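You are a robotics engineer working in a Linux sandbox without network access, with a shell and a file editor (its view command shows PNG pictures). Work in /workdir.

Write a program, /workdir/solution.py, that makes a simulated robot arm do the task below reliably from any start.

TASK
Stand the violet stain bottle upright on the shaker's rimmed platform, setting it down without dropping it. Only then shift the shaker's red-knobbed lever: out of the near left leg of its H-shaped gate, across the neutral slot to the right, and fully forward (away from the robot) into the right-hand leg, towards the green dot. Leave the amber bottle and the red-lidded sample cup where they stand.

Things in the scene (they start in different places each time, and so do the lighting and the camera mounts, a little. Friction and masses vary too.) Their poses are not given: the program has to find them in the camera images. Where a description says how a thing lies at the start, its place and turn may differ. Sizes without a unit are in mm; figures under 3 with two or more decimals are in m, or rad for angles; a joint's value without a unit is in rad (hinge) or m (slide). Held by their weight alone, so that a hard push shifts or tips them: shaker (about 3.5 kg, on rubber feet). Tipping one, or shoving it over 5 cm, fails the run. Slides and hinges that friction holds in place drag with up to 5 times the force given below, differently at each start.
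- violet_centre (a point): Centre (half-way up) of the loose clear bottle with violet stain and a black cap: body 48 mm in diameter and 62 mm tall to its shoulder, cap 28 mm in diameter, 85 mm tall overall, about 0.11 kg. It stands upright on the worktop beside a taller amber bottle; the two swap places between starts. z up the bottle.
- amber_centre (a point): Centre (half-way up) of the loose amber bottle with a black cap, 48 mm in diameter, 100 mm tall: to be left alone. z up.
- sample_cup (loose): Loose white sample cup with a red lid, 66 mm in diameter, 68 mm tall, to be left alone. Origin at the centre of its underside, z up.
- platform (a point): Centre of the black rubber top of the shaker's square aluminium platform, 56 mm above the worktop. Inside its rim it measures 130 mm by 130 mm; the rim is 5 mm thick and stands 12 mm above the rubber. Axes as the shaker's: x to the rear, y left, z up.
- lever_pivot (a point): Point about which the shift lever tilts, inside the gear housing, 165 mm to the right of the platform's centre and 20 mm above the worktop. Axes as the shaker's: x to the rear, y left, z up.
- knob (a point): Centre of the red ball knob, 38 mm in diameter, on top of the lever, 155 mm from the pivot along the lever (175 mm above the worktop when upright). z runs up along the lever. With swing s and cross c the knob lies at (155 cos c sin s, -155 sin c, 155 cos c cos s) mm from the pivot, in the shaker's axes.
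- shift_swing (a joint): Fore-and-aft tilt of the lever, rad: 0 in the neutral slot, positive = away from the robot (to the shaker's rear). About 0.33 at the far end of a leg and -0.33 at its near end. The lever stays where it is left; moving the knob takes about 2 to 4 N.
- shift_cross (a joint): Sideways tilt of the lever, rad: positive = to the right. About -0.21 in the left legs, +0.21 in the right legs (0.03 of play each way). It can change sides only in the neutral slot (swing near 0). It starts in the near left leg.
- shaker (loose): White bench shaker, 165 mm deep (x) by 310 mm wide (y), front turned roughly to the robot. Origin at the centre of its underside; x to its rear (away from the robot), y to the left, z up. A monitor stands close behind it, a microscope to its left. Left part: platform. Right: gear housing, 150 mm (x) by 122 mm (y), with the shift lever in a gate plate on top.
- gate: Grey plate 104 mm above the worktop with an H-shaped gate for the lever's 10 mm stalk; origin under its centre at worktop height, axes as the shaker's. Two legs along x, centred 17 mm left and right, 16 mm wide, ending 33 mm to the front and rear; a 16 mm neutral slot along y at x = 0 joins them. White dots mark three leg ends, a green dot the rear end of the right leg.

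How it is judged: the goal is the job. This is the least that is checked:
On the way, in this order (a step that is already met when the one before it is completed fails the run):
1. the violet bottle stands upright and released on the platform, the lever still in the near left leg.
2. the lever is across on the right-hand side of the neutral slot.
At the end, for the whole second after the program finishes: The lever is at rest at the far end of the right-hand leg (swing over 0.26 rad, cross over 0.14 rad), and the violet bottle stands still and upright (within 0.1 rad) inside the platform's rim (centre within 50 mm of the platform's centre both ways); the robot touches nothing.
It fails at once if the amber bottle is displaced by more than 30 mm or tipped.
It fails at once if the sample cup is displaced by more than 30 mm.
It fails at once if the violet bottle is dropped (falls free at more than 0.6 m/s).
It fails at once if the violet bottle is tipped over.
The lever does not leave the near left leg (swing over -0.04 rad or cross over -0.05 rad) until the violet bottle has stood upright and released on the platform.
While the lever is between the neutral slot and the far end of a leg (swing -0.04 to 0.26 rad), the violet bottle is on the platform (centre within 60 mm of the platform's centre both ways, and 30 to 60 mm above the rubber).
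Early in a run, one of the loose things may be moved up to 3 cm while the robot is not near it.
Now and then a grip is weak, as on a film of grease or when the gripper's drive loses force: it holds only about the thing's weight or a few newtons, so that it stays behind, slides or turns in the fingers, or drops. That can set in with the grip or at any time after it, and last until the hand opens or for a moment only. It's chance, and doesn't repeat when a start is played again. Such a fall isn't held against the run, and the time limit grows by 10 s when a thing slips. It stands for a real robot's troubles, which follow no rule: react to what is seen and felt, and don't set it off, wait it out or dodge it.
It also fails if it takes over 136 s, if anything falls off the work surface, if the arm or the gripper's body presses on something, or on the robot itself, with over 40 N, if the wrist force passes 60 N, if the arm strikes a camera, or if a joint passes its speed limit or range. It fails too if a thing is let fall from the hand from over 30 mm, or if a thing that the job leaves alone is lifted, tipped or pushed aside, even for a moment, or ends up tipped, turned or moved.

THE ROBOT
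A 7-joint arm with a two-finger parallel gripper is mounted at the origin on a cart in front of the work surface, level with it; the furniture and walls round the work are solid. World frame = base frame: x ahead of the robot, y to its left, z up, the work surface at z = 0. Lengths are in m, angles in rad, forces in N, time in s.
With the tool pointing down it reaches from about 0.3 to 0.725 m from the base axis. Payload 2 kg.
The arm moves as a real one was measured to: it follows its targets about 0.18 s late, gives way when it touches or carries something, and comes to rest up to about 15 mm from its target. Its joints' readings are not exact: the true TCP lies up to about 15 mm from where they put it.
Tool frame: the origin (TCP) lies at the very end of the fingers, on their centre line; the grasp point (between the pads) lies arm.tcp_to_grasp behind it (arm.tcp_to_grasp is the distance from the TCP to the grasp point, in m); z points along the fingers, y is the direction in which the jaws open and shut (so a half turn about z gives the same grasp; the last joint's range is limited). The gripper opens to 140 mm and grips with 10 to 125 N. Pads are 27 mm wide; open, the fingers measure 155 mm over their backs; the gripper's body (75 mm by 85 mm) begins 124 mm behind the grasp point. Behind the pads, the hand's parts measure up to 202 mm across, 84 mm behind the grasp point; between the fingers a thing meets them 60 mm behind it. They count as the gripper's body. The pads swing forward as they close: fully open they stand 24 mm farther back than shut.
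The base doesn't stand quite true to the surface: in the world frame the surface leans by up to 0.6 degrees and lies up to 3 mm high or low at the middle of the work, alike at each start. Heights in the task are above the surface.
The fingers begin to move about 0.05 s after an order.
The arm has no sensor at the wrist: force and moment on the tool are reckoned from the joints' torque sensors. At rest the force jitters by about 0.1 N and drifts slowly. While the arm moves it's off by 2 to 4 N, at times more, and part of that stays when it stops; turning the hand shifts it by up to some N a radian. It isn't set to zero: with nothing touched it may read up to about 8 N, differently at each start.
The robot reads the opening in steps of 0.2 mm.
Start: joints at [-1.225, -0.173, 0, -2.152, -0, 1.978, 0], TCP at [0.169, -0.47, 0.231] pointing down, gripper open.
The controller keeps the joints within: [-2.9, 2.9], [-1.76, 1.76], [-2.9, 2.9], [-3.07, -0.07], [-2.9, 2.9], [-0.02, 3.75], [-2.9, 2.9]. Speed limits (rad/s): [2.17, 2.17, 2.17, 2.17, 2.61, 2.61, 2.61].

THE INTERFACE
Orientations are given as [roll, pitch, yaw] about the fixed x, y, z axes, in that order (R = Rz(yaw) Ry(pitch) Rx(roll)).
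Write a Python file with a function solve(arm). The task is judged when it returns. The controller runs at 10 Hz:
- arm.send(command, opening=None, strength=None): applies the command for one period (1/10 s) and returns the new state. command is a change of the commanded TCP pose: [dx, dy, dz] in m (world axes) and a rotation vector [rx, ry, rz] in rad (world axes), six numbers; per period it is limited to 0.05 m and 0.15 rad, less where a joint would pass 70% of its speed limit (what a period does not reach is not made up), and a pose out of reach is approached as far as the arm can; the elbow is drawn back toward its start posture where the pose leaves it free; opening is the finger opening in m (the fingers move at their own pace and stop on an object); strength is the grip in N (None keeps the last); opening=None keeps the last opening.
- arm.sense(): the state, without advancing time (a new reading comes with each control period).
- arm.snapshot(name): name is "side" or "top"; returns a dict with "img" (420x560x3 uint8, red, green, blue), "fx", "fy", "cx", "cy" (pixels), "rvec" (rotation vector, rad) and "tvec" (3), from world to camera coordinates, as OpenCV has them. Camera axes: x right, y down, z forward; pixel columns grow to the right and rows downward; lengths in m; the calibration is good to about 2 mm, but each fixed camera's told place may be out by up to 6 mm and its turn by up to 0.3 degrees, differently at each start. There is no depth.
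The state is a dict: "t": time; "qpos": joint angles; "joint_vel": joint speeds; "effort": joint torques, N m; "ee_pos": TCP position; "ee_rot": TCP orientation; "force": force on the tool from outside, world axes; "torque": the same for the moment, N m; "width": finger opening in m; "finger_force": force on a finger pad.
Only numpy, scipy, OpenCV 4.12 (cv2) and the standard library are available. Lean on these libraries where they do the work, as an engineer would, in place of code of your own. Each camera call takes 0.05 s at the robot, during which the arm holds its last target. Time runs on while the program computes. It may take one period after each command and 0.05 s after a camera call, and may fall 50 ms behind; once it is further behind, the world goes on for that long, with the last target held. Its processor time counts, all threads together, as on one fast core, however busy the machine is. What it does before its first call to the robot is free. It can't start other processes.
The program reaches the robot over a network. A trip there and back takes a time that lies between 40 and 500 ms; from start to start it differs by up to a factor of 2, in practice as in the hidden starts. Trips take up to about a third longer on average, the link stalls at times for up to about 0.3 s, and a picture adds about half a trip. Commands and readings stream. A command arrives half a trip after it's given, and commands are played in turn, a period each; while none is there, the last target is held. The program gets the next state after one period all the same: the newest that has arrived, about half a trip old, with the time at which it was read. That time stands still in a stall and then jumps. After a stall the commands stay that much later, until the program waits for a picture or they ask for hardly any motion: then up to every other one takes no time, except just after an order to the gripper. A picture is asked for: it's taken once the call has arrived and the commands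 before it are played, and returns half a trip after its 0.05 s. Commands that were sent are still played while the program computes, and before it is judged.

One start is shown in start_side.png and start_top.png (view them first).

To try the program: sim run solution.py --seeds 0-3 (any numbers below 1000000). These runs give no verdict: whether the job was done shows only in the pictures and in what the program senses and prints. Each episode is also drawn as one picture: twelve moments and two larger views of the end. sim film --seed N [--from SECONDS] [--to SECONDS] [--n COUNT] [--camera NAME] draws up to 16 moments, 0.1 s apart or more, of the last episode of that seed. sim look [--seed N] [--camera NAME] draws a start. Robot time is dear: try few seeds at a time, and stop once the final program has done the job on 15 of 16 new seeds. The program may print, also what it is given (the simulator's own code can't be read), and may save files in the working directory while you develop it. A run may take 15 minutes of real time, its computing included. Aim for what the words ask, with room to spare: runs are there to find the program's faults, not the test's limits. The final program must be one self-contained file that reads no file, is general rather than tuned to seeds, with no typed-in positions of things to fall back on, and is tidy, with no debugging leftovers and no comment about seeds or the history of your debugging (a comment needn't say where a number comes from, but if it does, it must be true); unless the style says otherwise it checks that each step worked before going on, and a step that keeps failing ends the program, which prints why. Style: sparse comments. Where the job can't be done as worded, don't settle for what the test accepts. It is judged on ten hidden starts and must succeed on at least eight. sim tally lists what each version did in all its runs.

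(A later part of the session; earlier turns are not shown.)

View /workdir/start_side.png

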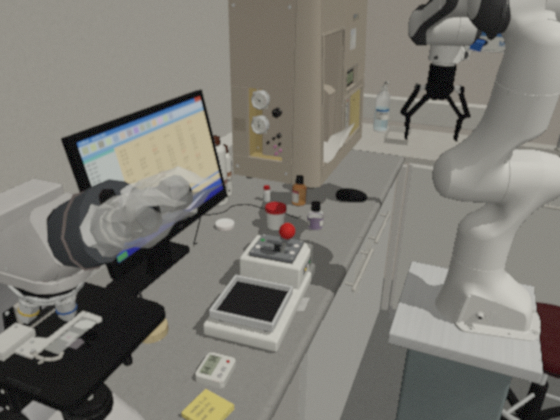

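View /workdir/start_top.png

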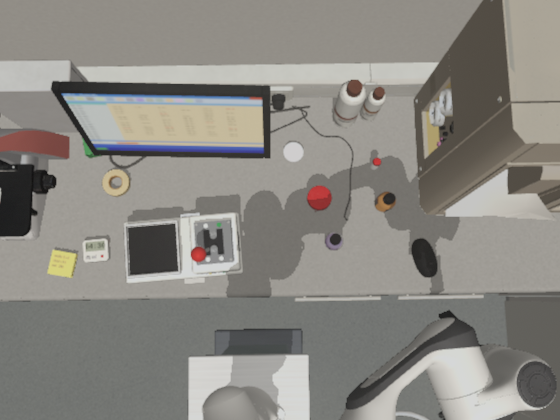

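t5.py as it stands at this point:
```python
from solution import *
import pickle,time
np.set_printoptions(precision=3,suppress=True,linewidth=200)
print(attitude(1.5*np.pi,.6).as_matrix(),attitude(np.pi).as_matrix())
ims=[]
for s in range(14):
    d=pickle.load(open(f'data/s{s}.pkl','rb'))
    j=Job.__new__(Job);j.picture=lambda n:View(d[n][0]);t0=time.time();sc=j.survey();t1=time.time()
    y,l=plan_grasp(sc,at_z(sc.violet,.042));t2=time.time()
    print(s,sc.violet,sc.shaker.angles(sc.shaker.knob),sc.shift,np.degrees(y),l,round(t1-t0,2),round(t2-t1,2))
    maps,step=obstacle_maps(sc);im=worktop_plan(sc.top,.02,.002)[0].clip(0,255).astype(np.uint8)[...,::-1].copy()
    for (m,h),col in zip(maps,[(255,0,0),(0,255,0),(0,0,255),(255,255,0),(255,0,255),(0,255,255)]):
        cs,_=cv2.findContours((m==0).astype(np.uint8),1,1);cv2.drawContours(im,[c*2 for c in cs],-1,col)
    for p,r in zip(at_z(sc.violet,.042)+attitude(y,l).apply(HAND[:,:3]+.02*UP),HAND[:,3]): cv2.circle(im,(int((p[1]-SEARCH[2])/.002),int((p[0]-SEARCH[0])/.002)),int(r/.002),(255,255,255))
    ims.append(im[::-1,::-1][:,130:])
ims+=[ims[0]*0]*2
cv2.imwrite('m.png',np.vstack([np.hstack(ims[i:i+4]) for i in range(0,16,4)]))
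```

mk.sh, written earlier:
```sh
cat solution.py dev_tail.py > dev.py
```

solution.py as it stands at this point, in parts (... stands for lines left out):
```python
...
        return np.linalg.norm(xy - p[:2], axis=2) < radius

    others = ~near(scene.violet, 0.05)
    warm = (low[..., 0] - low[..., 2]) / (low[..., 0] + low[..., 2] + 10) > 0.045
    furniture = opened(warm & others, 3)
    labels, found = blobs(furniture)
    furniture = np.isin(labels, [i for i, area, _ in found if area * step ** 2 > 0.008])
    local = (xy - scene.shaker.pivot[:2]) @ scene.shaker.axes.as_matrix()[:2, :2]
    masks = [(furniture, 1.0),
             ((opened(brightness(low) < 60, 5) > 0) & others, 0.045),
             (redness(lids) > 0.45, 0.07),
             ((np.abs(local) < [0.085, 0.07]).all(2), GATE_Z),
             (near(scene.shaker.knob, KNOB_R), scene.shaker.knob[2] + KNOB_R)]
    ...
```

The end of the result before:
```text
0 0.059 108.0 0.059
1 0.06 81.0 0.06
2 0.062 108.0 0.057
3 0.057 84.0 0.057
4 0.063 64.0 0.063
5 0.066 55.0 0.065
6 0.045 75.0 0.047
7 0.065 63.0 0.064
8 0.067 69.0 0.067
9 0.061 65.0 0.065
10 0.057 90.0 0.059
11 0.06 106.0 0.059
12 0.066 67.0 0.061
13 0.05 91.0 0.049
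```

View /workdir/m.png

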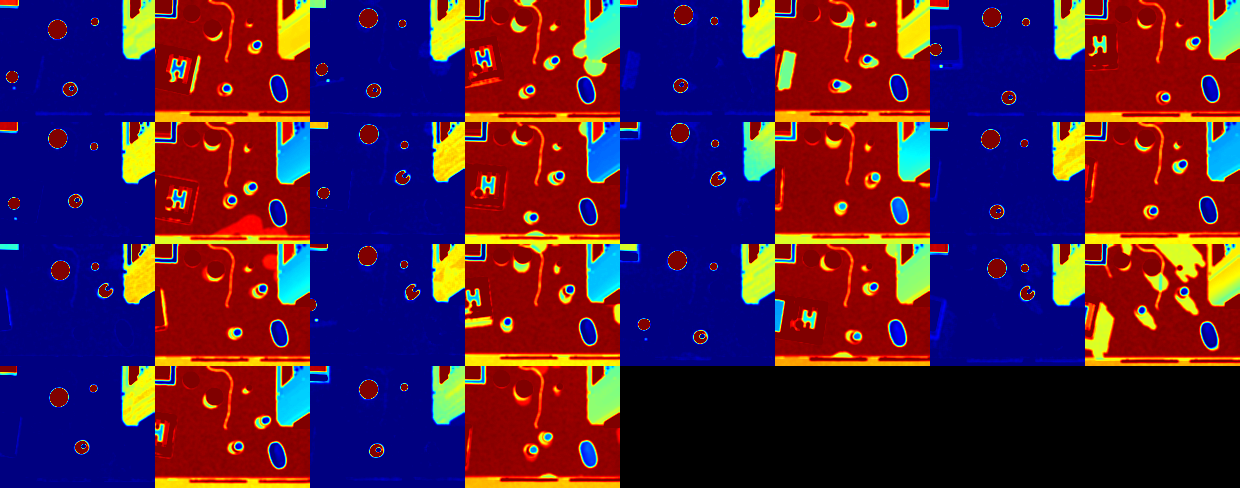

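```bash
cd /workdir; sed -i 's/low\[..., 2\] + 10) > 0.045/low[..., 2] + 10) > 0.025/; s/brightness(low) < 60/brightness(low) < 70/; s/redness(lids) > 0.45/redness(lids) > 0.35/' solution.py; python3 t5.py | tail -14; sh mk.sh; sim run dev.py --seeds 0-1
```

```text
0 [ 0.567 -0.378  0.077] [-0.29  -0.199] [0.894 4.299] 150.0 0.0 0.46 0.04
1 [ 0.507 -0.332  0.077] [-0.272 -0.211] [ 0.107 -0.613] 210.00000000000003 0.0 0.38 0.02
2 [ 0.511 -0.341  0.077] [-0.239 -0.188] [-1.282  3.461] 220.0 0.0 0.37 0.03
3 [ 0.58  -0.411  0.077] [-0.176 -0.209] [-0.43 -0.34] 170.0 0.21000000000000002 0.37 0.04
4 [ 0.49  -0.361  0.077] [-0.178 -0.206] [-2.83   1.852] 200.0 0.0 0.39 0.03
5 [ 0.372 -0.249  0.077] [-0.276 -0.203] [-0.571  1.137] 220.0 0.0 0.4 0.04
6 [ 0.415 -0.246  0.077] [-0.297 -0.228] [-0.096  1.234] 220.0 0.0 0.44 0.03
7 [ 0.577 -0.361  0.077] [-0.291 -0.206] [-0.633  1.002] 290.0 0.0 0.41 0.03
8 [ 0.399 -0.302  0.077] [-0.286 -0.21 ] [ 1.001 -1.628] 220.0 0.0 0.4 0.03
9 [ 0.44  -0.15   0.077] [-0.203 -0.196] [-0.171  5.396] 180.0 0.0 0.4 0.03
10 [ 0.575 -0.366  0.077] [-0.191 -0.217] [-1.061  1.872] 310.0 0.0 0.4 0.03
11 [ 0.484 -0.204  0.077] [-0.28 -0.21] [-6.903 -1.72 ] 220.0 0.0 0.37 0.04
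12 [ 0.53  -0.412  0.077] [-0.181 -0.202] [-1.484  0.354] 180.0 0.21000000000000002 0.35 0.03
13 [ 0.467 -0.305  0.077] [-0.206 -0.2  ] [2.677 0.702] 220.0 0.0 0.4 0.03
seed 0: ran (74.35 s)
  peaks (forces smoothed over 0.04 s; joint_speed as a share of its limit): {'wrist_N': 12.8, 'joint_speed': 0.41}
  printed:
      1.4 survey plat [0.508 0.089] yaw -0.21 lever [-0.29  -0.199] violet [ 0.567 -0.378  0.077] placed False rel None amber [ 0.399 -0.259] shift [0.9 4.3]
      6.8 calibrate [ 0.1  7.4 -0.7]
     11.3 survey plat [0.508 0.089] yaw -0.21 lever [-0.29  -0.199] violet [ 0.576 -0.365  0.077] placed False rel None amber [ 0.399 -0.259] shift [0.9 4.2]
     15.9 sight_fingertips [ 3.7  8.8 -1.5]
     22.7 pick_bottle (np.float64(0.0), array([ 0.   , -0.001,  0.023])) w 0.0453 ff 40.3 err [ 0.1 -0.7  1.4] F [-1.   2.7  2.5]
     29.3 carry_bottle  w 0.0453 ff 40.0 err [ 3.9 -2.8 -2.9] F [ 1.5  3.3 -1. ]
     36.6 set_down  w 0.0799 ff 0.0 err [0. 0. 0.] F [-0.8  1.3  0.7]
     43.6 survey plat [0.508 0.089] yaw -0.21 lever [-0.29  -0.199] violet [0.506 0.083 0.133] placed True rel [-0.002 -0.006] amber [ 0.399 -0.259] shift [1.2 5. ]
     46.6 sight_fingertips [-2.1  6.7 -2.1]
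     65.0 drive_lever  w 0.0351 ff 50.5 err [ 80.  -70.5  -1.1] F [-7.   4.4  8.8]
    Stopped: the gate's green dot is not in the top picture.
    data/r60401.pkl
seed 1: ran (78.27 s, 0.14 s of it while the program computed)
  peaks (forces smoothed over 0.04 s; joint_speed as a share of its limit): {'wrist_N': 11.25, 'joint_speed': 0.34}
  printed:
      1.6 survey plat [0.478 0.104] yaw 0.20 lever [-0.272 -0.211] violet [ 0.507 -0.332  0.077] placed False rel None amber [ 0.393 -0.234] shift [ 0.1 -0.6]
      7.5 calibrate [-8.3 14.5 -2.1]
     12.7 survey plat [0.478 0.104] yaw 0.20 lever [-0.272 -0.211] violet [ 0.498 -0.35   0.077] placed False rel None amber [ 0.393 -0.234] shift [ 0.2 -0.6]
     17.0 sight_fingertips [-3.9 15.8 -2.6]
     24.1 pick_bottle (np.float64(0.0), array([ 0.   , -0.   ,  0.023])) w 0.0462 ff 7.0 err [ 0.1 -0.4  1. ] F [ 3.  -0.4  0.4]
     30.7 carry_bottle  w 0.0444 ff 44.0 err [ 3.5 -2.8 -3.9] F [ 5.8  5.6 -2.4]
     37.3 set_down  w 0.0799 ff 0.0 err [-0.3  3.1  0. ] F [ 0.9 -1.3  1.8]
     44.3 survey plat [0.478 0.104] yaw 0.20 lever [-0.272 -0.211] violet [0.474 0.101 0.133] placed True rel [-0.004 -0.004] amber [ 0.393 -0.234] shift [ 0.1 -0.6]
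     48.3 sight_fingertips [-9.8 13.7 -3.9]
     68.2 drive_lever  w 0.0351 ff 50.2 err [ 98.9 -35.9  -3.1] F [-6.2 -0.1  6.2]
     76.5 survey plat [0.478 0.104] yaw 0.20 lever [0.311 0.195] violet [0.474 0.101 0.133] placed True rel [-0.004 -0.004] amber [ 0.393 -0.234] shift [ 0.4 -0.3]
    Done: the bottle stands on the platform and the lever is at the green dot.
    data/r66427.pkl
seed 0 drawn, picture: /workdir/pics/film_20_0.png
seed 1 drawn, picture: /workdir/pics/film_20_1.png
2 run
```

View /workdir/pics/film_20_0.png

```bash
cd /workdir; cat > plot.py <<'E'
import pickle,sys,numpy as np,cv2
np.set_printoptions(precision=1,suppress=True,linewidth=200)
L=pickle.load(open(sys.argv[1],'rb'));t0,t1=float(sys.argv[2]),float(sys.argv[3]);k=int(sys.argv[4]) if len(sys.argv)>4 else 2
M={}
for n,i in L['marks']: M.setdefault(i,[]).append(n)
for i,(o,s,kw) in enumerate(L['steps']):
    if t0<=s['t']<=t1:
        if i in M: print(M[i])
        if i%k==0: print('%.1f'%s['t'],s['ee_pos']*1000,'lag',(o-s['ee_pos'])*1000,'F',s['force'],'w %.1f ff %.0f'%(s['width']*1000,s['finger_force']),kw.get('opening',''))
E
python3 plot.py data/r66427.pkl 17 38; python3 plot.py data/r66427.pkl 48 72
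python3 - <<'E'
import pickle,cv2,numpy as np
r=[]
for f in('60401','66427'):
    L=pickle.load(open(f'/workdir/data/r{f}.pkl','rb'))
    r.append(np.hstack([cv2.resize(L['shots'][-2][2]['img'][160:340,150:370,::-1],None,fx=4,fy=4),cv2.resize(L['shots'][-1][2]['img'][160:340,170:390,::-1],None,fx=4,fy=4)]))
cv2.imwrite('/workdir/m.png',np.vstack(r))
E
```

View /workdir/m.png

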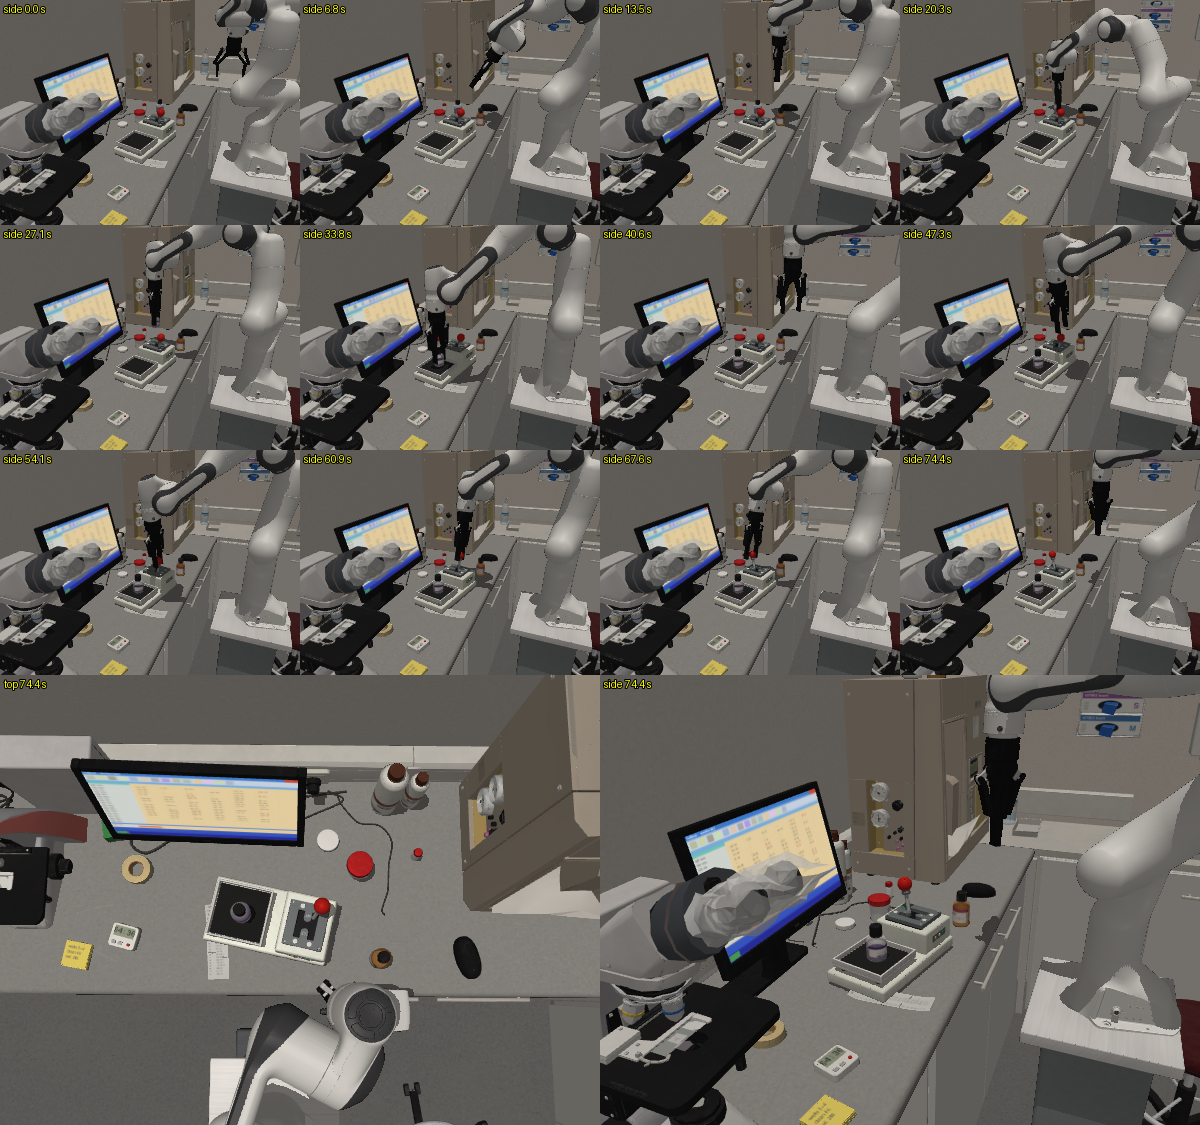

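```text
17.2 [ 508.2 -361.3  153.9] lag [-1.9 -3.5 -4.1] F [-2.5 -1.5 -0.1] w 0.0 ff 0 
17.4 [ 508.2 -361.3  153.9] lag [ -3.4  -3.9 -17.4] F [-2.5 -1.2 -0.2] w 0.0 ff 0 
17.6 [ 508.1 -361.4  153.9] lag [ -5.1  -4.4 -33.5] F [-2.5 -1.2 -0.3] w 7.9 ff 0 
17.8 [ 508.  -361.7  153.8] lag [ -5.9  -4.4 -41.2] F [-2.4 -0.4  0.3] w 57.8 ff 0 
18.0 [ 507.  -362.1  147.8] lag [ -4.9  -4.  -35.2] F [-2.  -0.9  0.7] w 88.0 ff 0 
18.2 [ 504.9 -362.5  131.9] lag [ -2.8  -3.5 -19.3] F [ 0.5 -2.9  1. ] w 88.0 ff 0 
18.4 [ 503.3 -362.9  117.3] lag [-1.2 -3.2 -4.8] F [-0.3 -2.4  0.8] w 88.0 ff 0 
18.6 [ 503.1 -363.1  114.3] lag [-1.  -2.9 -1.8] F [-0.7 -2.3  0.5] w 88.0 ff 0 
18.8 [ 503.4 -363.2  114.4] lag [-1.2 -2.8 -2.8] F [-0.6 -2.6  0.4] w 88.0 ff 0 
19.0 [ 503.3 -363.4  114.4] lag [-1.2 -2.7 -9.9] F [-0.4 -3.   0.6] w 88.0 ff 0 
19.2 [ 503.2 -363.5  114.3] lag [ -1.   -2.5 -22.2] F [-0.4 -3.1  0.6] w 88.0 ff 0 
19.4 [ 503.1 -363.7  114.3] lag [ -1.   -2.4 -37.6] F [ 0.  -3.1  0.4] w 88.0 ff 0 
19.6 [ 503.  -363.8  112.5] lag [ -0.9  -2.3 -52.1] F [ 0.  -3.5  0.8] w 88.0 ff 0 
19.8 [ 502.7 -363.6  102.8] lag [ -0.6  -2.5 -57.9] F [-0.8 -3.3 -0.2] w 88.0 ff 0 
20.0 [ 502.6 -363.5   87.6] lag [ -0.4  -2.6 -54.9] F [-0.  -3.   0.4] w 88.0 ff 0 
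20.2 [ 502.6 -363.4   70.6] lag [ -0.5  -2.6 -45.1] F [-0.  -1.7  0.2] w 88.0 ff 0 
20.4 [ 502.6 -363.3   55. ] lag [ -0.5  -2.7 -30.5] F [ 0.1 -0.7 -1.4] w 88.0 ff 0 
20.6 [ 502.6 -363.3   40.5] lag [ -0.5  -2.8 -15.9] F [ 1.3 -3.1  0.4] w 88.0 ff 0 
20.8 [ 502.7 -363.4   30.9] lag [-0.6 -2.7 -6.3] F [-0.6 -3.6  1.7] w 88.0 ff 0 
21.0 [ 502.9 -363.6   27.4] lag [-0.7 -2.5 -2.9] F [ 0.1 -3.4  0.6] w 88.0 ff 0 
21.2 [ 503.  -363.7   27.4] lag [-0.9 -2.3 -2.9] F [ 0.2 -3.6  0.5] w 88.0 ff 0 
21.4 [ 503.  -363.8   27.4] lag [-1.7 -4.6 -5.7] F [-0.  -3.7  0.6] w 88.0 ff 0 
21.6 [ 502.9 -363.9   27.4] lag [-1.7 -4.5 -5.7] F [ 0.  -3.4  0.7] w 88.0 ff 0 
21.8 [ 502.9 -363.9   27.4] lag [-1.6 -4.4 -5.7] F [ 0.3 -3.4  0.7] w 88.0 ff 0 
22.0 [ 502.3 -365.1   27.1] lag [-1.1 -3.3 -5.4] F [-0.8 -3.4 -0.4] w 88.0 ff 0 
22.2 [ 501.6 -366.1   25.8] lag [-0.4 -2.3 -4.1] F [ 0.  -2.8 -0.2] w 88.0 ff 0 
22.4 [ 501.6 -366.1   25.5] lag [-0.4 -2.3 -3.8] F [ 0.1 -3.1  0.3] w 88.0 ff 0 
22.6 [ 501.6 -366.1   25.5] lag [-0.4 -2.3 -3.8] F [-0.  -2.7  0.3] w 88.0 ff 0 0.068453
22.8 [ 501.6 -366.1   25.5] lag [-0.4 -2.3 -3.8] F [ 0.2 -2.8  0.3] w 88.0 ff 0 0.048895
23.0 [ 501.6 -366.2   25.5] lag [-0.4 -2.2 -3.8] F [ 0.1 -2.9  0.1] w 80.4 ff 0 0.029337000000000002
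23.2 [ 501.6 -366.2   25.5] lag [-0.4 -2.2 -3.8] F [ 0.  -2.5  0.5] w 60.8 ff 0 0.009778999999999996
23.4 [ 502.1 -366.3   25.4] lag [-0.9 -2.1 -3.7] F [-2.9 -1.7 16.9] w 45.5 ff 30 
23.6 [ 502.3 -366.5   25.7] lag [-1.  -1.9 -4. ] F [ 0.4 -2.   1.6] w 44.8 ff 37 
23.8 [ 502.2 -366.5   25.6] lag [-1.  -1.9 -3.9] F [ 0.7 -1.8  0.2] w 46.2 ff 7 
24.0 [ 502.2 -366.5   25.6] lag [-1.  -1.9 -3.9] F [ 0.8 -2.   0.1] w 46.2 ff 7 
['carry_bottle']
24.2 [ 502.2 -366.5   25.6] lag [-1.  -1.9 -2.4] F [ 0.7 -1.9  0.3] w 46.2 ff 7 
24.4 [ 502.2 -366.5   25.6] lag [-1.  -1.9  7.9] F [ 0.8 -1.9  0.2] w 46.2 ff 7 
24.6 [ 502.2 -366.5   25.6] lag [-1.  -1.9 26. ] F [ 0.7 -2.   0.1] w 46.2 ff 7 
24.8 [ 502.2 -366.5   25.6] lag [-1.  -1.9 48.9] F [ 0.9 -1.9  0.2] w 46.2 ff 7 
25.0 [ 502.4 -366.6   26. ] lag [-1.1 -1.8 73.5] F [ 0.1 -1.7 -1.3] w 46.2 ff 7 
25.2 [ 503.6 -368.1   34.8] lag [-2.3 -0.3 89.1] F [ 1.7 -1.3 -1.4] w 44.4 ff 44 
25.4 [ 502.5 -367.5   54.1] lag [-1.3 -0.9 90.5] F [-0.  -0.8 -5. ] w 44.4 ff 44 
25.6 [ 502.1 -367.5   80.1] lag [-0.8 -0.9 79.1] F [ 0.8 -0.8 -2.8] w 44.4 ff 44 
25.8 [ 501.8 -367.5  106. ] lag [-0.5 -0.9 58.6] F [ 1.2 -0.7 -2.2] w 44.4 ff 44 
26.0 [ 501.5 -367.5  128.8] lag [-0.2 -0.9 35.9] F [ 2.2 -2.1 -3.3] w 44.4 ff 44 
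26.2 [ 501.3 -367.5  146.4] lag [-0.  -0.9 18.3] F [-0.6 -0.9 -4. ] w 44.4 ff 44 
26.4 [ 501.3 -367.6  156.1] lag [-0.  -0.8  8.5] F [ 0.9 -1.5 -3.7] w 44.4 ff 44 
26.6 [ 501.2 -367.5  157.5] lag [ 0.1 -0.9  7.1] F [ 0.7 -2.4 -4.1] w 44.4 ff 44 
26.8 [ 501.  -367.3  157.5] lag [0.5 0.4 7.2] F [ 0.7 -2.5 -3.8] w 44.4 ff 44 
27.0 [ 501.  -367.3  157.5] lag [ 2.8 11.3  7.3] F [ 0.7 -2.5 -3.9] w 44.4 ff 44 
27.2 [ 501.  -367.3  157.5] lag [ 7.  31.7  7.6] F [ 0.8 -2.5 -3.7] w 44.4 ff 44 
27.4 [ 501.2 -367.1  157.5] lag [12.7 59.8  7.9] F [ 0.5 -2.6 -3.7] w 44.4 ff 44 
27.6 [ 504.1 -362.6  157.4] lag [17.  90.   8.3] F [-0.7 -3.  -2.6] w 44.4 ff 44 
27.8 [ 512.3 -349.   158.6] lag [ 17.  116.1   7.6] F [ 0.6 -2.6 -0.8] w 44.4 ff 44 
28.0 [ 521.  -323.5  159.8] lag [ 17.2 133.7   6.9] F [ 0.  -2.1 -1.7] w 44.4 ff 44 
28.2 [ 527.8 -288.7  160.9] lag [ 19.7 143.9   6.3] F [ 1.6 -2.1 -3.4] w 44.4 ff 44 
28.4 [ 534.4 -248.4  162.1] lag [ 19.8 149.    5.5] F [ 1.8 -3.6 -2.4] w 44.4 ff 44 
28.6 [ 542.1 -204.8  163. ] lag [  3.3 149.6   4.6] F [ 1.4 -1.5 -2.2] w 44.4 ff 44 
28.8 [ 550.4 -159.1  163.5] lag [-13.3 145.6   4.1] F [ 2.9 -1.6 -2. ] w 44.4 ff 44 
29.0 [ 558.1 -112.7  163.8] lag [-32.7 134.8   3.8] F [ 3.5  0.2 -1.1] w 44.4 ff 44 
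29.2 [556.7 -69.3 163.1] lag [-49.1 118.4   4.5] F [ 3.3  0.9 -3.1] w 44.4 ff 44 
29.4 [547.9 -29.8 163.4] lag [-53.9  99.9   4.1] F [ 2.4  0.8 -1.5] w 44.4 ff 44 
29.6 [537.8   7.5 163.9] lag [-52.6  76.1   3.6] F [ 3.6  1.5 -1.7] w 44.4 ff 44 
29.8 [522.3  37.4 163.5] lag [-40.3  51.    4.1] F [ 1.2  1.  -3.4] w 44.4 ff 44 
30.0 [506.   60.  163.8] lag [-24.   28.4   3.7] F [ 1.6  1.6 -2.2] w 44.4 ff 44 
30.2 [493.8  76.  164.2] lag [-11.8  12.4   3.3] F [ 2.   2.1 -2. ] w 44.4 ff 44 
30.4 [487.2  84.5 164.1] lag [-5.2  3.9  3.5] F [ 2.4  3.1 -2.3] w 44.4 ff 44 
30.6 [485.5  86.1 163.7] lag [-3.4  2.2  3.8] F [ 3.9  3.9 -2.8] w 44.4 ff 44 
['set_down']
30.8 [485.5  85.3 163.6] lag [-3.5  3.1  2.6] F [ 3.4  4.5 -2.8] w 44.4 ff 44 
31.0 [485.4  85.7 163.7] lag [-3.4  2.7 -6.4] F [ 3.8  4.  -2.7] w 44.4 ff 44 
31.2 [485.3  86.3 163.8] lag [ -3.3   2.  -20.5] F [ 3.2  3.7 -2.8] w 44.4 ff 44 
31.4 [485.2  86.8 163.7] lag [ -3.2   1.6 -35.3] F [ 3.2  3.1 -2.6] w 44.4 ff 44 
31.6 [484.5  87.  160.1] lag [ -2.5   1.4 -43.7] F [ 1.4  2.3 -1.2] w 44.4 ff 44 
31.8 [482.4  87.  151.1] lag [ -0.3   1.4 -39.5] F [ 0.5  2.6 -2.3] w 44.4 ff 44 
32.0 [480.9  87.6 137.1] lag [  1.1   0.8 -25.5] F [ 1.6  3.4 -0.6] w 44.4 ff 44 
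32.2 [480.5  88.4 122.4] lag [  1.6  -0.  -10.8] F [ 1.5  1.3 -2.1] w 44.4 ff 44 
32.4 [480.4  89.  113.1] lag [ 1.6 -0.6 -1.5] F [ 1.3  2.1 -1. ] w 44.4 ff 44 
32.6 [480.6  89.3 111.4] lag [ 1.4 -1.   0.1] F [ 0.8  1.9 -0.3] w 44.4 ff 44 
32.8 [480.7  89.6 111.5] lag [ 1.3 -1.2 -1.4] F [ 0.3  1.9 -0.2] w 44.4 ff 44 
33.0 [480.7  89.7 111.5] lag [ 1.3 -1.3 -4.5] F [ 0.5  1.7 -0. ] w 44.4 ff 44 
33.2 [480.7  89.9 111.6] lag [ 1.3 -1.5 -7.5] F [ 0.3  1.6 -0.1] w 44.4 ff 44 
33.4 [480.8  90.  111.5] lag [  1.3  -1.6 -10.5] F [ 0.2  1.3 -0.1] w 44.4 ff 44 
33.6 [480.7  90.1 110.2] lag [  1.3  -1.7 -12.1] F [-0.3  1.4 -0.1] w 44.4 ff 44 
33.8 [480.5  90.2 107. ] lag [  1.5  -1.9 -12. ] F [ 1.3  1.5 -0.9] w 44.4 ff 44 
34.0 [480.5  90.4 103.6] lag [  1.6  -2.  -11.6] F [ 1.3  1.  -1.4] w 44.4 ff 44 
34.2 [480.5  90.5 100.6] lag [  1.5  -2.2 -11.6] F [ 1.6  1.5 -1.3] w 44.4 ff 44 
34.4 [480.5  90.7  97.7] lag [  1.5  -2.3 -11.6] F [ 1.2  0.6 -0.4] w 44.4 ff 44 
34.6 [480.5  90.8  94.7] lag [  1.5  -2.4 -11.6] F [1.  1.  0.4] w 44.4 ff 44 
34.8 [480.5  90.9  91.6] lag [  1.5  -2.5 -11.6] F [ 1.1  0.6 -0.9] w 44.4 ff 44 
35.0 [480.5  91.   88.7] lag [  1.5  -2.6 -11.6] F [ 1.9  0.5 -0.1] w 44.4 ff 44 
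35.2 [480.5  91.1  85.6] lag [  1.5  -2.7 -11.6] F [1.6 1.8 0.4] w 44.4 ff 44 
35.4 [480.5  91.1  82.7] lag [  1.5  -2.8 -11.7] F [-1.8  1.5  8. ] w 44.4 ff 45 
35.6 [481.1  91.3  82.8] lag [  1.   -2.9 -11.7] F [-0.5  1.   2.6] w 44.4 ff 44 
35.8 [481.4  91.4  82.7] lag [  0.6  -3.  -11.6] F [-1.3  1.   5. ] w 44.4 ff 44 
36.0 [481.8  91.4  82.7] lag [  0.3  -3.  -11.6] F [-1.8  1.1  7.2] w 44.4 ff 45 
36.2 [481.9  91.4  82.7] lag [  0.2  -3.  -11.6] F [-1.9  0.9  7.2] w 44.4 ff 45 
36.4 [481.9  91.4  82.7] lag [  0.2  -3.1 -11.6] F [-2.1  1.   7.4] w 44.4 ff 45 0.062175999999999995
36.6 [481.9  91.4  82.7] lag [  0.2  -3.1 -11.6] F [-1.9  1.   7.2] w 44.4 ff 45 0.07999999999999999
36.8 [481.9  91.5  82.3] lag [  0.1  -3.1 -11.2] F [0.9 1.5 1.2] w 50.1 ff 0 
37.0 [481.7  91.5  75.9] lag [ 0.4 -3.1 -4.8] F [1.  0.4 1.5] w 68.1 ff 0 
37.2 [481.7  91.5  73.7] lag [ 0.4 -3.1 -2.7] F [1.6 0.4 1.3] w 79.9 ff 0 
37.4 [481.8  91.6  73.8] lag [ 0.3 -3.2 -0.4] F [1.5 0.4 1.2] w 79.9 ff 0 
37.6 [481.8  91.6  73.8] lag [ 0.3 -3.2 16. ] F [1.6 0.3 1.1] w 79.9 ff 0 
37.8 [481.8  91.6  73.8] lag [ 0.2 -3.2 43.6] F [1.6 0.4 1.2] w 79.9 ff 0 
38.0 [481.8  91.6  73.8] lag [ 0.2 -3.2 76.7] F [1.6 0.5 1.2] w 79.9 ff 0 
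['sight_fingertips']
48.4 [458.5 -36.6 219.4] lag [ 0.8 -3.7 -1.4] F [1.1 3.9 0.9] w 0.0 ff 0 0.075
48.6 [458.5 -36.6 219.4] lag [ 5.2 -2.1 -0.4] F [1. 4. 1.] w 0.0 ff 0 
48.8 [458.5 -36.6 219.4] lag [ 6.9 -1.8 -1.1] F [1.1 3.9 1. ] w 0.0 ff 0 
49.0 [458.6 -36.5 219.4] lag [ 8.1 -3.3 -8.7] F [1.2 3.4 1.2] w 32.8 ff 0 
49.2 [459.3 -35.7 219.7] lag [  9.5  -6.3 -21.6] F [1.2 4.2 1.3] w 74.8 ff 0 
49.4 [460.5 -34.5 219.3] lag [ 10.9 -10.3 -36.4] F [ 1.1  2.9 -0. ] w 75.1 ff 0 
49.6 [462.6 -33.9 216.4] lag [ 11.3 -13.8 -48.6] F [0.8 3.4 1.6] w 75.1 ff 0 
49.8 [466.1 -34.2 207.7] lag [  9.9 -15.8 -52.6] F [1.6 2.  2.6] w 75.1 ff 0 
50.0 [468.9 -37.  193.4] lag [  8.3 -14.3 -45.7] F [0.3 4.3 1.3] w 75.1 ff 0 
50.2 [471.5 -40.2 177.5] lag [  5.9 -11.4 -30.9] F [0.9 3.1 2. ] w 75.1 ff 0 
50.4 [473.9 -43.  163.2] lag [  3.6  -8.6 -16.7] F [0.4 4.2 2.1] w 75.1 ff 0 
50.6 [475.6 -44.9 153.2] lag [ 1.9 -6.7 -6.6] F [1.2 2.5 3.6] w 75.1 ff 0 
50.8 [476.6 -45.7 148.6] lag [ 0.9 -5.9 -2.1] F [1.7 3.  2.5] w 75.1 ff 0 
51.0 [476.8 -45.7 148.5] lag [ 0.6 -5.9 -2. ] F [1.7 3.4 2.7] w 75.1 ff 0 
51.2 [476.9 -45.7 148.6] lag [  1.2 -11.8  -4. ] F [1.6 3.3 2.7] w 75.1 ff 0 
51.4 [476.9 -45.8 148.6] lag [  1.2 -11.7  -4. ] F [1.5 3.6 2.7] w 75.1 ff 0 
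51.6 [476.9 -45.9 148.6] lag [  1.2 -11.6  -4. ] F [1.6 3.5 2.2] w 75.1 ff 0 
51.8 [477.3 -48.4 148.6] lag [ 0.8 -9.  -4. ] F [1.7 4.3 2.1] w 75.1 ff 0 
52.0 [477.4 -51.2 147.7] lag [ 0.6 -6.3 -3.1] F [1.2 4.8 0.6] w 75.1 ff 0 
52.2 [477.5 -51.3 147.5] lag [ 0.6 -6.2 -2.9] F [1.4 4.5 1. ] w 75.1 ff 0 
52.4 [477.5 -51.3 147.5] lag [ 0.6 -6.2 -2.9] F [1.4 4.5 0.9] w 75.1 ff 0 0.05630625
52.6 [477.6 -51.3 147.5] lag [ 0.5 -6.2 -2.9] F [1.3 4.6 1. ] w 75.1 ff 0 0.0375375
52.8 [477.6 -51.4 147.5] lag [ 0.5 -6.1 -2.9] F [1.4 4.5 0.8] w 70.9 ff 0 0.01876875
53.0 [477.6 -51.5 147.5] lag [ 0.5 -6.  -2.9] F [1.2 4.6 0.8] w 50.4 ff 0 0.0
53.2 [477.8 -50.8 147.8] lag [ 0.3 -6.7 -3.2] F [-0.2  9.   6.4] w 35.1 ff 49 
53.4 [477.9 -50.4 147.9] lag [ 0.2 -7.  -3.3] F [-1.6  7.   4.2] w 35.1 ff 49 
53.6 [477.9 -50.4 147.9] lag [ 0.2 -7.  -3.3] F [-1.7  7.   4.1] w 35.1 ff 49 
53.8 [477.9 -50.4 147.9] lag [ 0.2 -7.  -3.3] F [-1.7  7.   4.1] w 35.1 ff 49 
['drive_lever']
54.0 [477.9 -50.4 147.9] lag [ 5.8 -5.9 -1.9] F [-1.7  6.8  4.1] w 35.1 ff 49 
54.2 [477.9 -50.4 147.9] lag [11.4 -4.8 -0.6] F [-1.7  6.9  4. ] w 35.1 ff 49 
54.4 [477.9 -50.4 147.9] lag [17.1 -3.7  0.4] F [-1.9  6.9  4.2] w 35.1 ff 49 
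54.6 [477.9 -50.4 147.9] lag [22.9 -2.6  1.2] F [-1.4  6.5  3.8] w 35.1 ff 49 
54.8 [478.  -50.2 148. ] lag [28.5 -1.6  1.7] F [-1.3  5.6  2.4] w 35.1 ff 49 
55.0 [479.7 -49.9 148.4] lag [32.5 -0.8  1.6] F [-4.8  7.1  4.3] w 35.1 ff 49 
55.2 [480.7 -49.8 148.7] lag [37.4  0.2  1.5] F [-7.   7.5  3.7] w 35.1 ff 49 
55.4 [484.3 -49.  149.6] lag [33.8 -0.5  0.6] F [-7.3  6.9  4.4] w 35.1 ff 49 
55.6 [488.8 -48.2 150.6] lag [29.3 -1.4 -0.4] F [-7.6  7.7  4.9] w 35.1 ff 49 
55.8 [493.3 -47.3 151.5] lag [24.7 -2.2 -1.3] F [-8.2  7.1  5.7] w 35.1 ff 49 
56.0 [495.9 -46.8 151.9] lag [22.1 -2.7 -1.7] F [-8.6  7.5  6.2] w 35.1 ff 50 
56.2 [496.2 -46.8 151.9] lag [21.9 -2.7 -1.8] F [-8.9  8.3  6.3] w 35.1 ff 50 
56.4 [496.2 -46.8 151.9] lag [33.9  1.1 -0.1] F [-8.7  8.3  6.2] w 35.1 ff 50 
56.6 [496.2 -46.8 151.9] lag [33.9  1.1 -0.1] F [-8.8  8.3  6.2] w 35.1 ff 50 
56.8 [496.2 -46.8 151.9] lag [33.9  1.1 -0.1] F [-8.8  8.1  5.9] w 35.1 ff 50 
57.0 [500.  -45.9 152.5] lag [30.   0.2 -0.7] F [-9.   7.1  4. ] w 35.1 ff 49 
57.2 [506.7 -44.8 153.1] lag [23.3 -0.9 -1.3] F [-8.2  7.2  4.8] w 35.1 ff 50 
57.4 [508.5 -44.4 153.3] lag [21.5 -1.3 -1.4] F [-7.2  7.2  5.2] w 35.1 ff 50 
57.6 [508.5 -44.4 153.2] lag [26.1 -0.6 -1.2] F [-7.4  7.5  5.1] w 35.1 ff 50 
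57.8 [508.5 -44.4 153.3] lag [30.7  0.2 -1.1] F [-7.3  7.5  5.1] w 35.1 ff 50 
58.0 [508.5 -44.4 153.2] lag [30.7  0.1 -1. ] F [-7.3  7.4  5.1] w 35.1 ff 50 
58.2 [509.2 -44.2 153.3] lag [30.  -0.  -1.1] F [-8.   7.5  4.2] w 35.1 ff 49 
58.4 [514.9 -43.1 153.5] lag [24.3 -1.1 -1.3] F [-7.4  6.5  4.4] w 35.1 ff 50 
58.6 [518.1 -42.5 153.6] lag [21.1 -1.8 -1.4] F [-7.4  6.4  4. ] w 35.1 ff 50 
58.8 [518.3 -42.4 153.5] lag [20.9 -1.9 -1.4] F [-7.1  5.9  3.8] w 35.1 ff 50 
59.0 [518.3 -42.4 153.6] lag [15.9 -8.5 -1. ] F [-7.1  5.9  3.7] w 35.1 ff 50 
59.2 [518.3 -42.3 153.5] lag [ 10.8 -15.1  -0.7] F [-7.3  5.7  3.6] w 35.1 ff 50 
59.4 [518.3 -42.4 153.5] lag [  5.8 -21.7  -0.7] F [-7.1  6.2  3.8] w 35.1 ff 50 
59.6 [518.3 -43.8 153.7] lag [  3.8 -26.2  -0.8] F [-6.5  9.9  5.6] w 35.1 ff 50 
59.8 [518.4 -48.1 154.3] lag [  4.8 -27.   -1.2] F [-5.5  9.1  5.6] w 35.1 ff 50 
60.0 [518.1 -53.7 155. ] lag [  6.  -26.6  -2. ] F [-4.5  8.5  5.3] w 35.1 ff 50 
60.2 [517.6 -59.1 155.5] lag [  7.5 -26.3  -2.7] F [-2.4  7.4  2.2] w 35.1 ff 49 
60.4 [517.8 -64.2 155.7] lag [  8.3 -26.4  -3.4] F [-0.8  7.1  1.6] w 35.1 ff 49 
60.6 [518.6 -69.5 155.7] lag [  8.6 -26.2  -4.1] F [-0.2  6.7  1.2] w 35.1 ff 49 
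60.8 [519.3 -74.7 155.5] lag [  8.9 -26.1  -4.8] F [-0.6  6.4  0.4] w 35.1 ff 49 
61.0 [520.  -80.3 155.1] lag [  8.7 -23.   -4.9] F [0.2 7.2 2.6] w 35.1 ff 49 
61.2 [520.6 -85.6 154.4] lag [  8.1 -17.7  -4.2] F [0.  6.9 2.4] w 35.1 ff 49 
61.4 [521.3 -90.9 153.6] lag [  7.4 -12.4  -3.4] F [-0.2  4.8  2.4] w 35.1 ff 49 
61.6 [522.  -95.6 152.6] lag [ 6.7 -7.7 -2.4] F [0.6 6.1 3.8] w 35.1 ff 49 
61.8 [522.2 -96.6 152.4] lag [ 6.5 -6.7 -2.2] F [-0.2  6.3  3.8] w 35.1 ff 49 
62.0 [522.2 -96.6 152.3] lag [ 9.8 -7.3 -2.4] F [-0.1  6.1  4. ] w 35.1 ff 49 
62.2 [522.2 -96.6 152.3] lag [13.1 -7.9 -2.5] F [-0.1  6.3  4. ] w 35.1 ff 49 
62.4 [522.2 -96.6 152.4] lag [13.1 -7.9 -2.6] F [-0.1  6.2  4. ] w 35.1 ff 49 
62.6 [522.5 -96.6 152.4] lag [12.8 -7.9 -2.6] F [-0.9  6.4  3.6] w 35.1 ff 49 
62.8 [523.4 -97.  152.3] lag [12.  -7.5 -2.5] F [-1.   4.7  3.9] w 35.1 ff 49 
63.0 [523.3 -97.3 152.2] lag [13.7 -6.4 -2.3] F [-0.6  4.9  3. ] w 35.1 ff 49 
63.2 [523.3 -97.3 152.2] lag [17.1 -4.8 -2.4] F [-0.8  5.1  2.8] w 35.1 ff 49 
63.4 [523.3 -97.3 152.2] lag [20.6 -3.2 -2.8] F [-0.7  5.1  3. ] w 35.1 ff 49 
63.6 [523.6 -97.2 152.2] lag [25.3 -2.1 -3.4] F [-1.1  4.8  3. ] w 35.1 ff 49 
63.8 [524.4 -97.  152.2] lag [30.2 -1.2 -4.3] F [-2.3  4.   3.6] w 35.1 ff 49 
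64.0 [525.2 -96.8 152.2] lag [35.1 -0.2 -5.5] F [-3.8  3.1  3.7] w 35.1 ff 49 
64.2 [526.4 -96.8 152.2] lag [39.5  0.8 -6.8] F [-5.4  2.1  4.7] w 35.1 ff 49 
64.4 [530.2 -96.1 152.1] lag [41.2  1.3 -8.3] F [-6.1  1.5  7.3] w 35.1 ff 50 
64.6 [535.1 -95.3 151.8] lag [41.8  1.6 -9.8] F [-6.9  2.1  8. ] w 35.1 ff 50 
64.8 [540.4 -94.4 151.4] lag [36.5  0.7 -9.4] F [-5.7  3.5  7.8] w 35.1 ff 50 
65.0 [546.3 -93.3 150.7] lag [30.6 -0.4 -8.7] F [-5.8  3.9  8.2] w 35.1 ff 50 
65.2 [552.3 -92.2 149.8] lag [24.6 -1.6 -7.8] F [-4.5  4.4  7.7] w 35.1 ff 50 
65.4 [556.1 -91.5 149.1] lag [20.8 -2.2 -7.1] F [-4.7  4.7  6.6] w 35.1 ff 50 
65.6 [556.8 -91.5 148.9] lag [20.1 -2.2 -6.9] F [-5.5  5.   7.2] w 35.1 ff 50 
65.8 [556.8 -91.6 148.9] lag [ 32.1   1.2 -12.4] F [-5.8  4.9  7. ] w 35.1 ff 50 
66.0 [556.8 -91.6 148.9] lag [ 32.1   1.2 -12.4] F [-5.6  4.7  7. ] w 35.1 ff 50 
66.2 [556.8 -91.6 148.9] lag [ 32.1   1.2 -12.4] F [-5.6  4.5  6.9] w 35.1 ff 50 
66.4 [561.2 -90.4 147.9] lag [ 27.7   0.  -11.4] F [-6.9  3.   7.7] w 35.1 ff 50 
66.6 [567.7 -89.1 146.2] lag [21.1 -1.2 -9.7] F [-5.4  4.   7.9] w 35.1 ff 50 
66.8 [569.7 -88.8 145.6] lag [19.2 -1.6 -9.1] F [-5.5  4.4  6.7] w 35.1 ff 50 
67.0 [569.7 -88.8 145.6] lag [ 22.7  -1.2 -10.3] F [-5.8  4.2  6.6] w 35.1 ff 50 
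67.2 [569.7 -88.8 145.6] lag [ 26.1  -0.8 -11.5] F [-5.7  4.   6.6] w 35.1 ff 50 
67.4 [569.7 -88.8 145.6] lag [ 26.1  -0.8 -11.5] F [-5.7  3.9  6.5] w 35.1 ff 50 
67.6 [570.2 -88.7 145.5] lag [ 25.6  -1.  -11.3] F [-6.4  4.   6.2] w 35.1 ff 50 
67.8 [574.1 -87.9 144.3] lag [ 21.8  -1.8 -10.1] F [-4.6  5.1  6.7] w 35.1 ff 50 
68.0 [576.4 -87.5 143.5] lag [19.5 -2.2 -9.3] F [-5.   4.2  7.6] w 35.1 ff 50 
68.2 [576.4 -87.5 143.5] lag [19.5 -2.2 -9.3] F [-4.9  4.3  7.1] w 35.1 ff 50 
68.4 [576.4 -87.5 143.5] lag [ 6.5 -0.7 -3.1] F [-4.8  4.5  7.1] w 35.1 ff 50 
68.6 [576.4 -87.5 143.5] lag [0. 0. 0.] F [-4.8  4.3  7.1] w 35.1 ff 50 
68.8 [576.4 -87.5 143.5] lag [0. 0. 0.] F [-5.   4.2  7. ] w 35.1 ff 50 
69.0 [576.2 -87.7 143.6] lag [ 0.2  0.2 -0.1] F [-4.2  4.5  5.8] w 35.1 ff 50 
69.2 [574.6 -88.  144.1] lag [ 1.8  0.5 -0.6] F [-1.7  3.6  4.1] w 35.1 ff 50 
69.4 [574.4 -87.9 144.2] lag [ 1.9  0.4 -0.7] F [-1.3  3.4  4. ] w 35.1 ff 50 
69.6 [574.4 -88.  144.2] lag [ 1.9  0.4 -0.7] F [-1.4  3.4  4. ] w 35.1 ff 50 0.055055999999999994
69.8 [574.4 -88.  144.2] lag [ 1.9  0.4 -0.7] F [-1.3  3.2  4. ] w 35.1 ff 50 0.075
70.0 [574.3 -87.8 143.9] lag [ 2.1  0.3 -0.4] F [0.3 2.2 0.3] w 41.1 ff 0 
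70.2 [577.  -88.9 144.1] lag [-0.7  1.4 -0.6] F [1.3 2.3 1.4] w 61.0 ff 0 
70.4 [577.4 -89.1 144.2] lag [-1.   1.6 -0.7] F [1.  2.3 1. ] w 75.1 ff 0 
70.6 [577.4 -89.1 144.2] lag [-1.   1.6 -0.7] F [1.1 2.3 1. ] w 75.1 ff 0 
70.8 [577.4 -89.1 144.2] lag [-1.1  1.6 10.7] F [1.1 2.2 1.1] w 75.1 ff 0 
71.0 [577.4 -89.1 144.2] lag [-1.   1.6 37. ] F [1.  2.4 0.9] w 75.1 ff 0 
71.2 [577.4 -89.1 144.2] lag [-1.1  1.6 66.2] F [1.2 2.2 0.9] w 75.1 ff 0 
71.4 [577.7 -89.2 145.2] lag [-1.4  1.7 85.6] F [ 1.2  2.5 -0. ] w 75.1 ff 0 
71.6 [578.9 -88.9 159.4] lag [-4.5  1.1 74.9] F [ 3.8  2.7 -1.9] w 75.1 ff 0 
71.8 [579.2 -86.5 190.5] lag [-19.8  -3.5  47. ] F [ 0.5  3.  -0.4] w 75.1 ff 0
```

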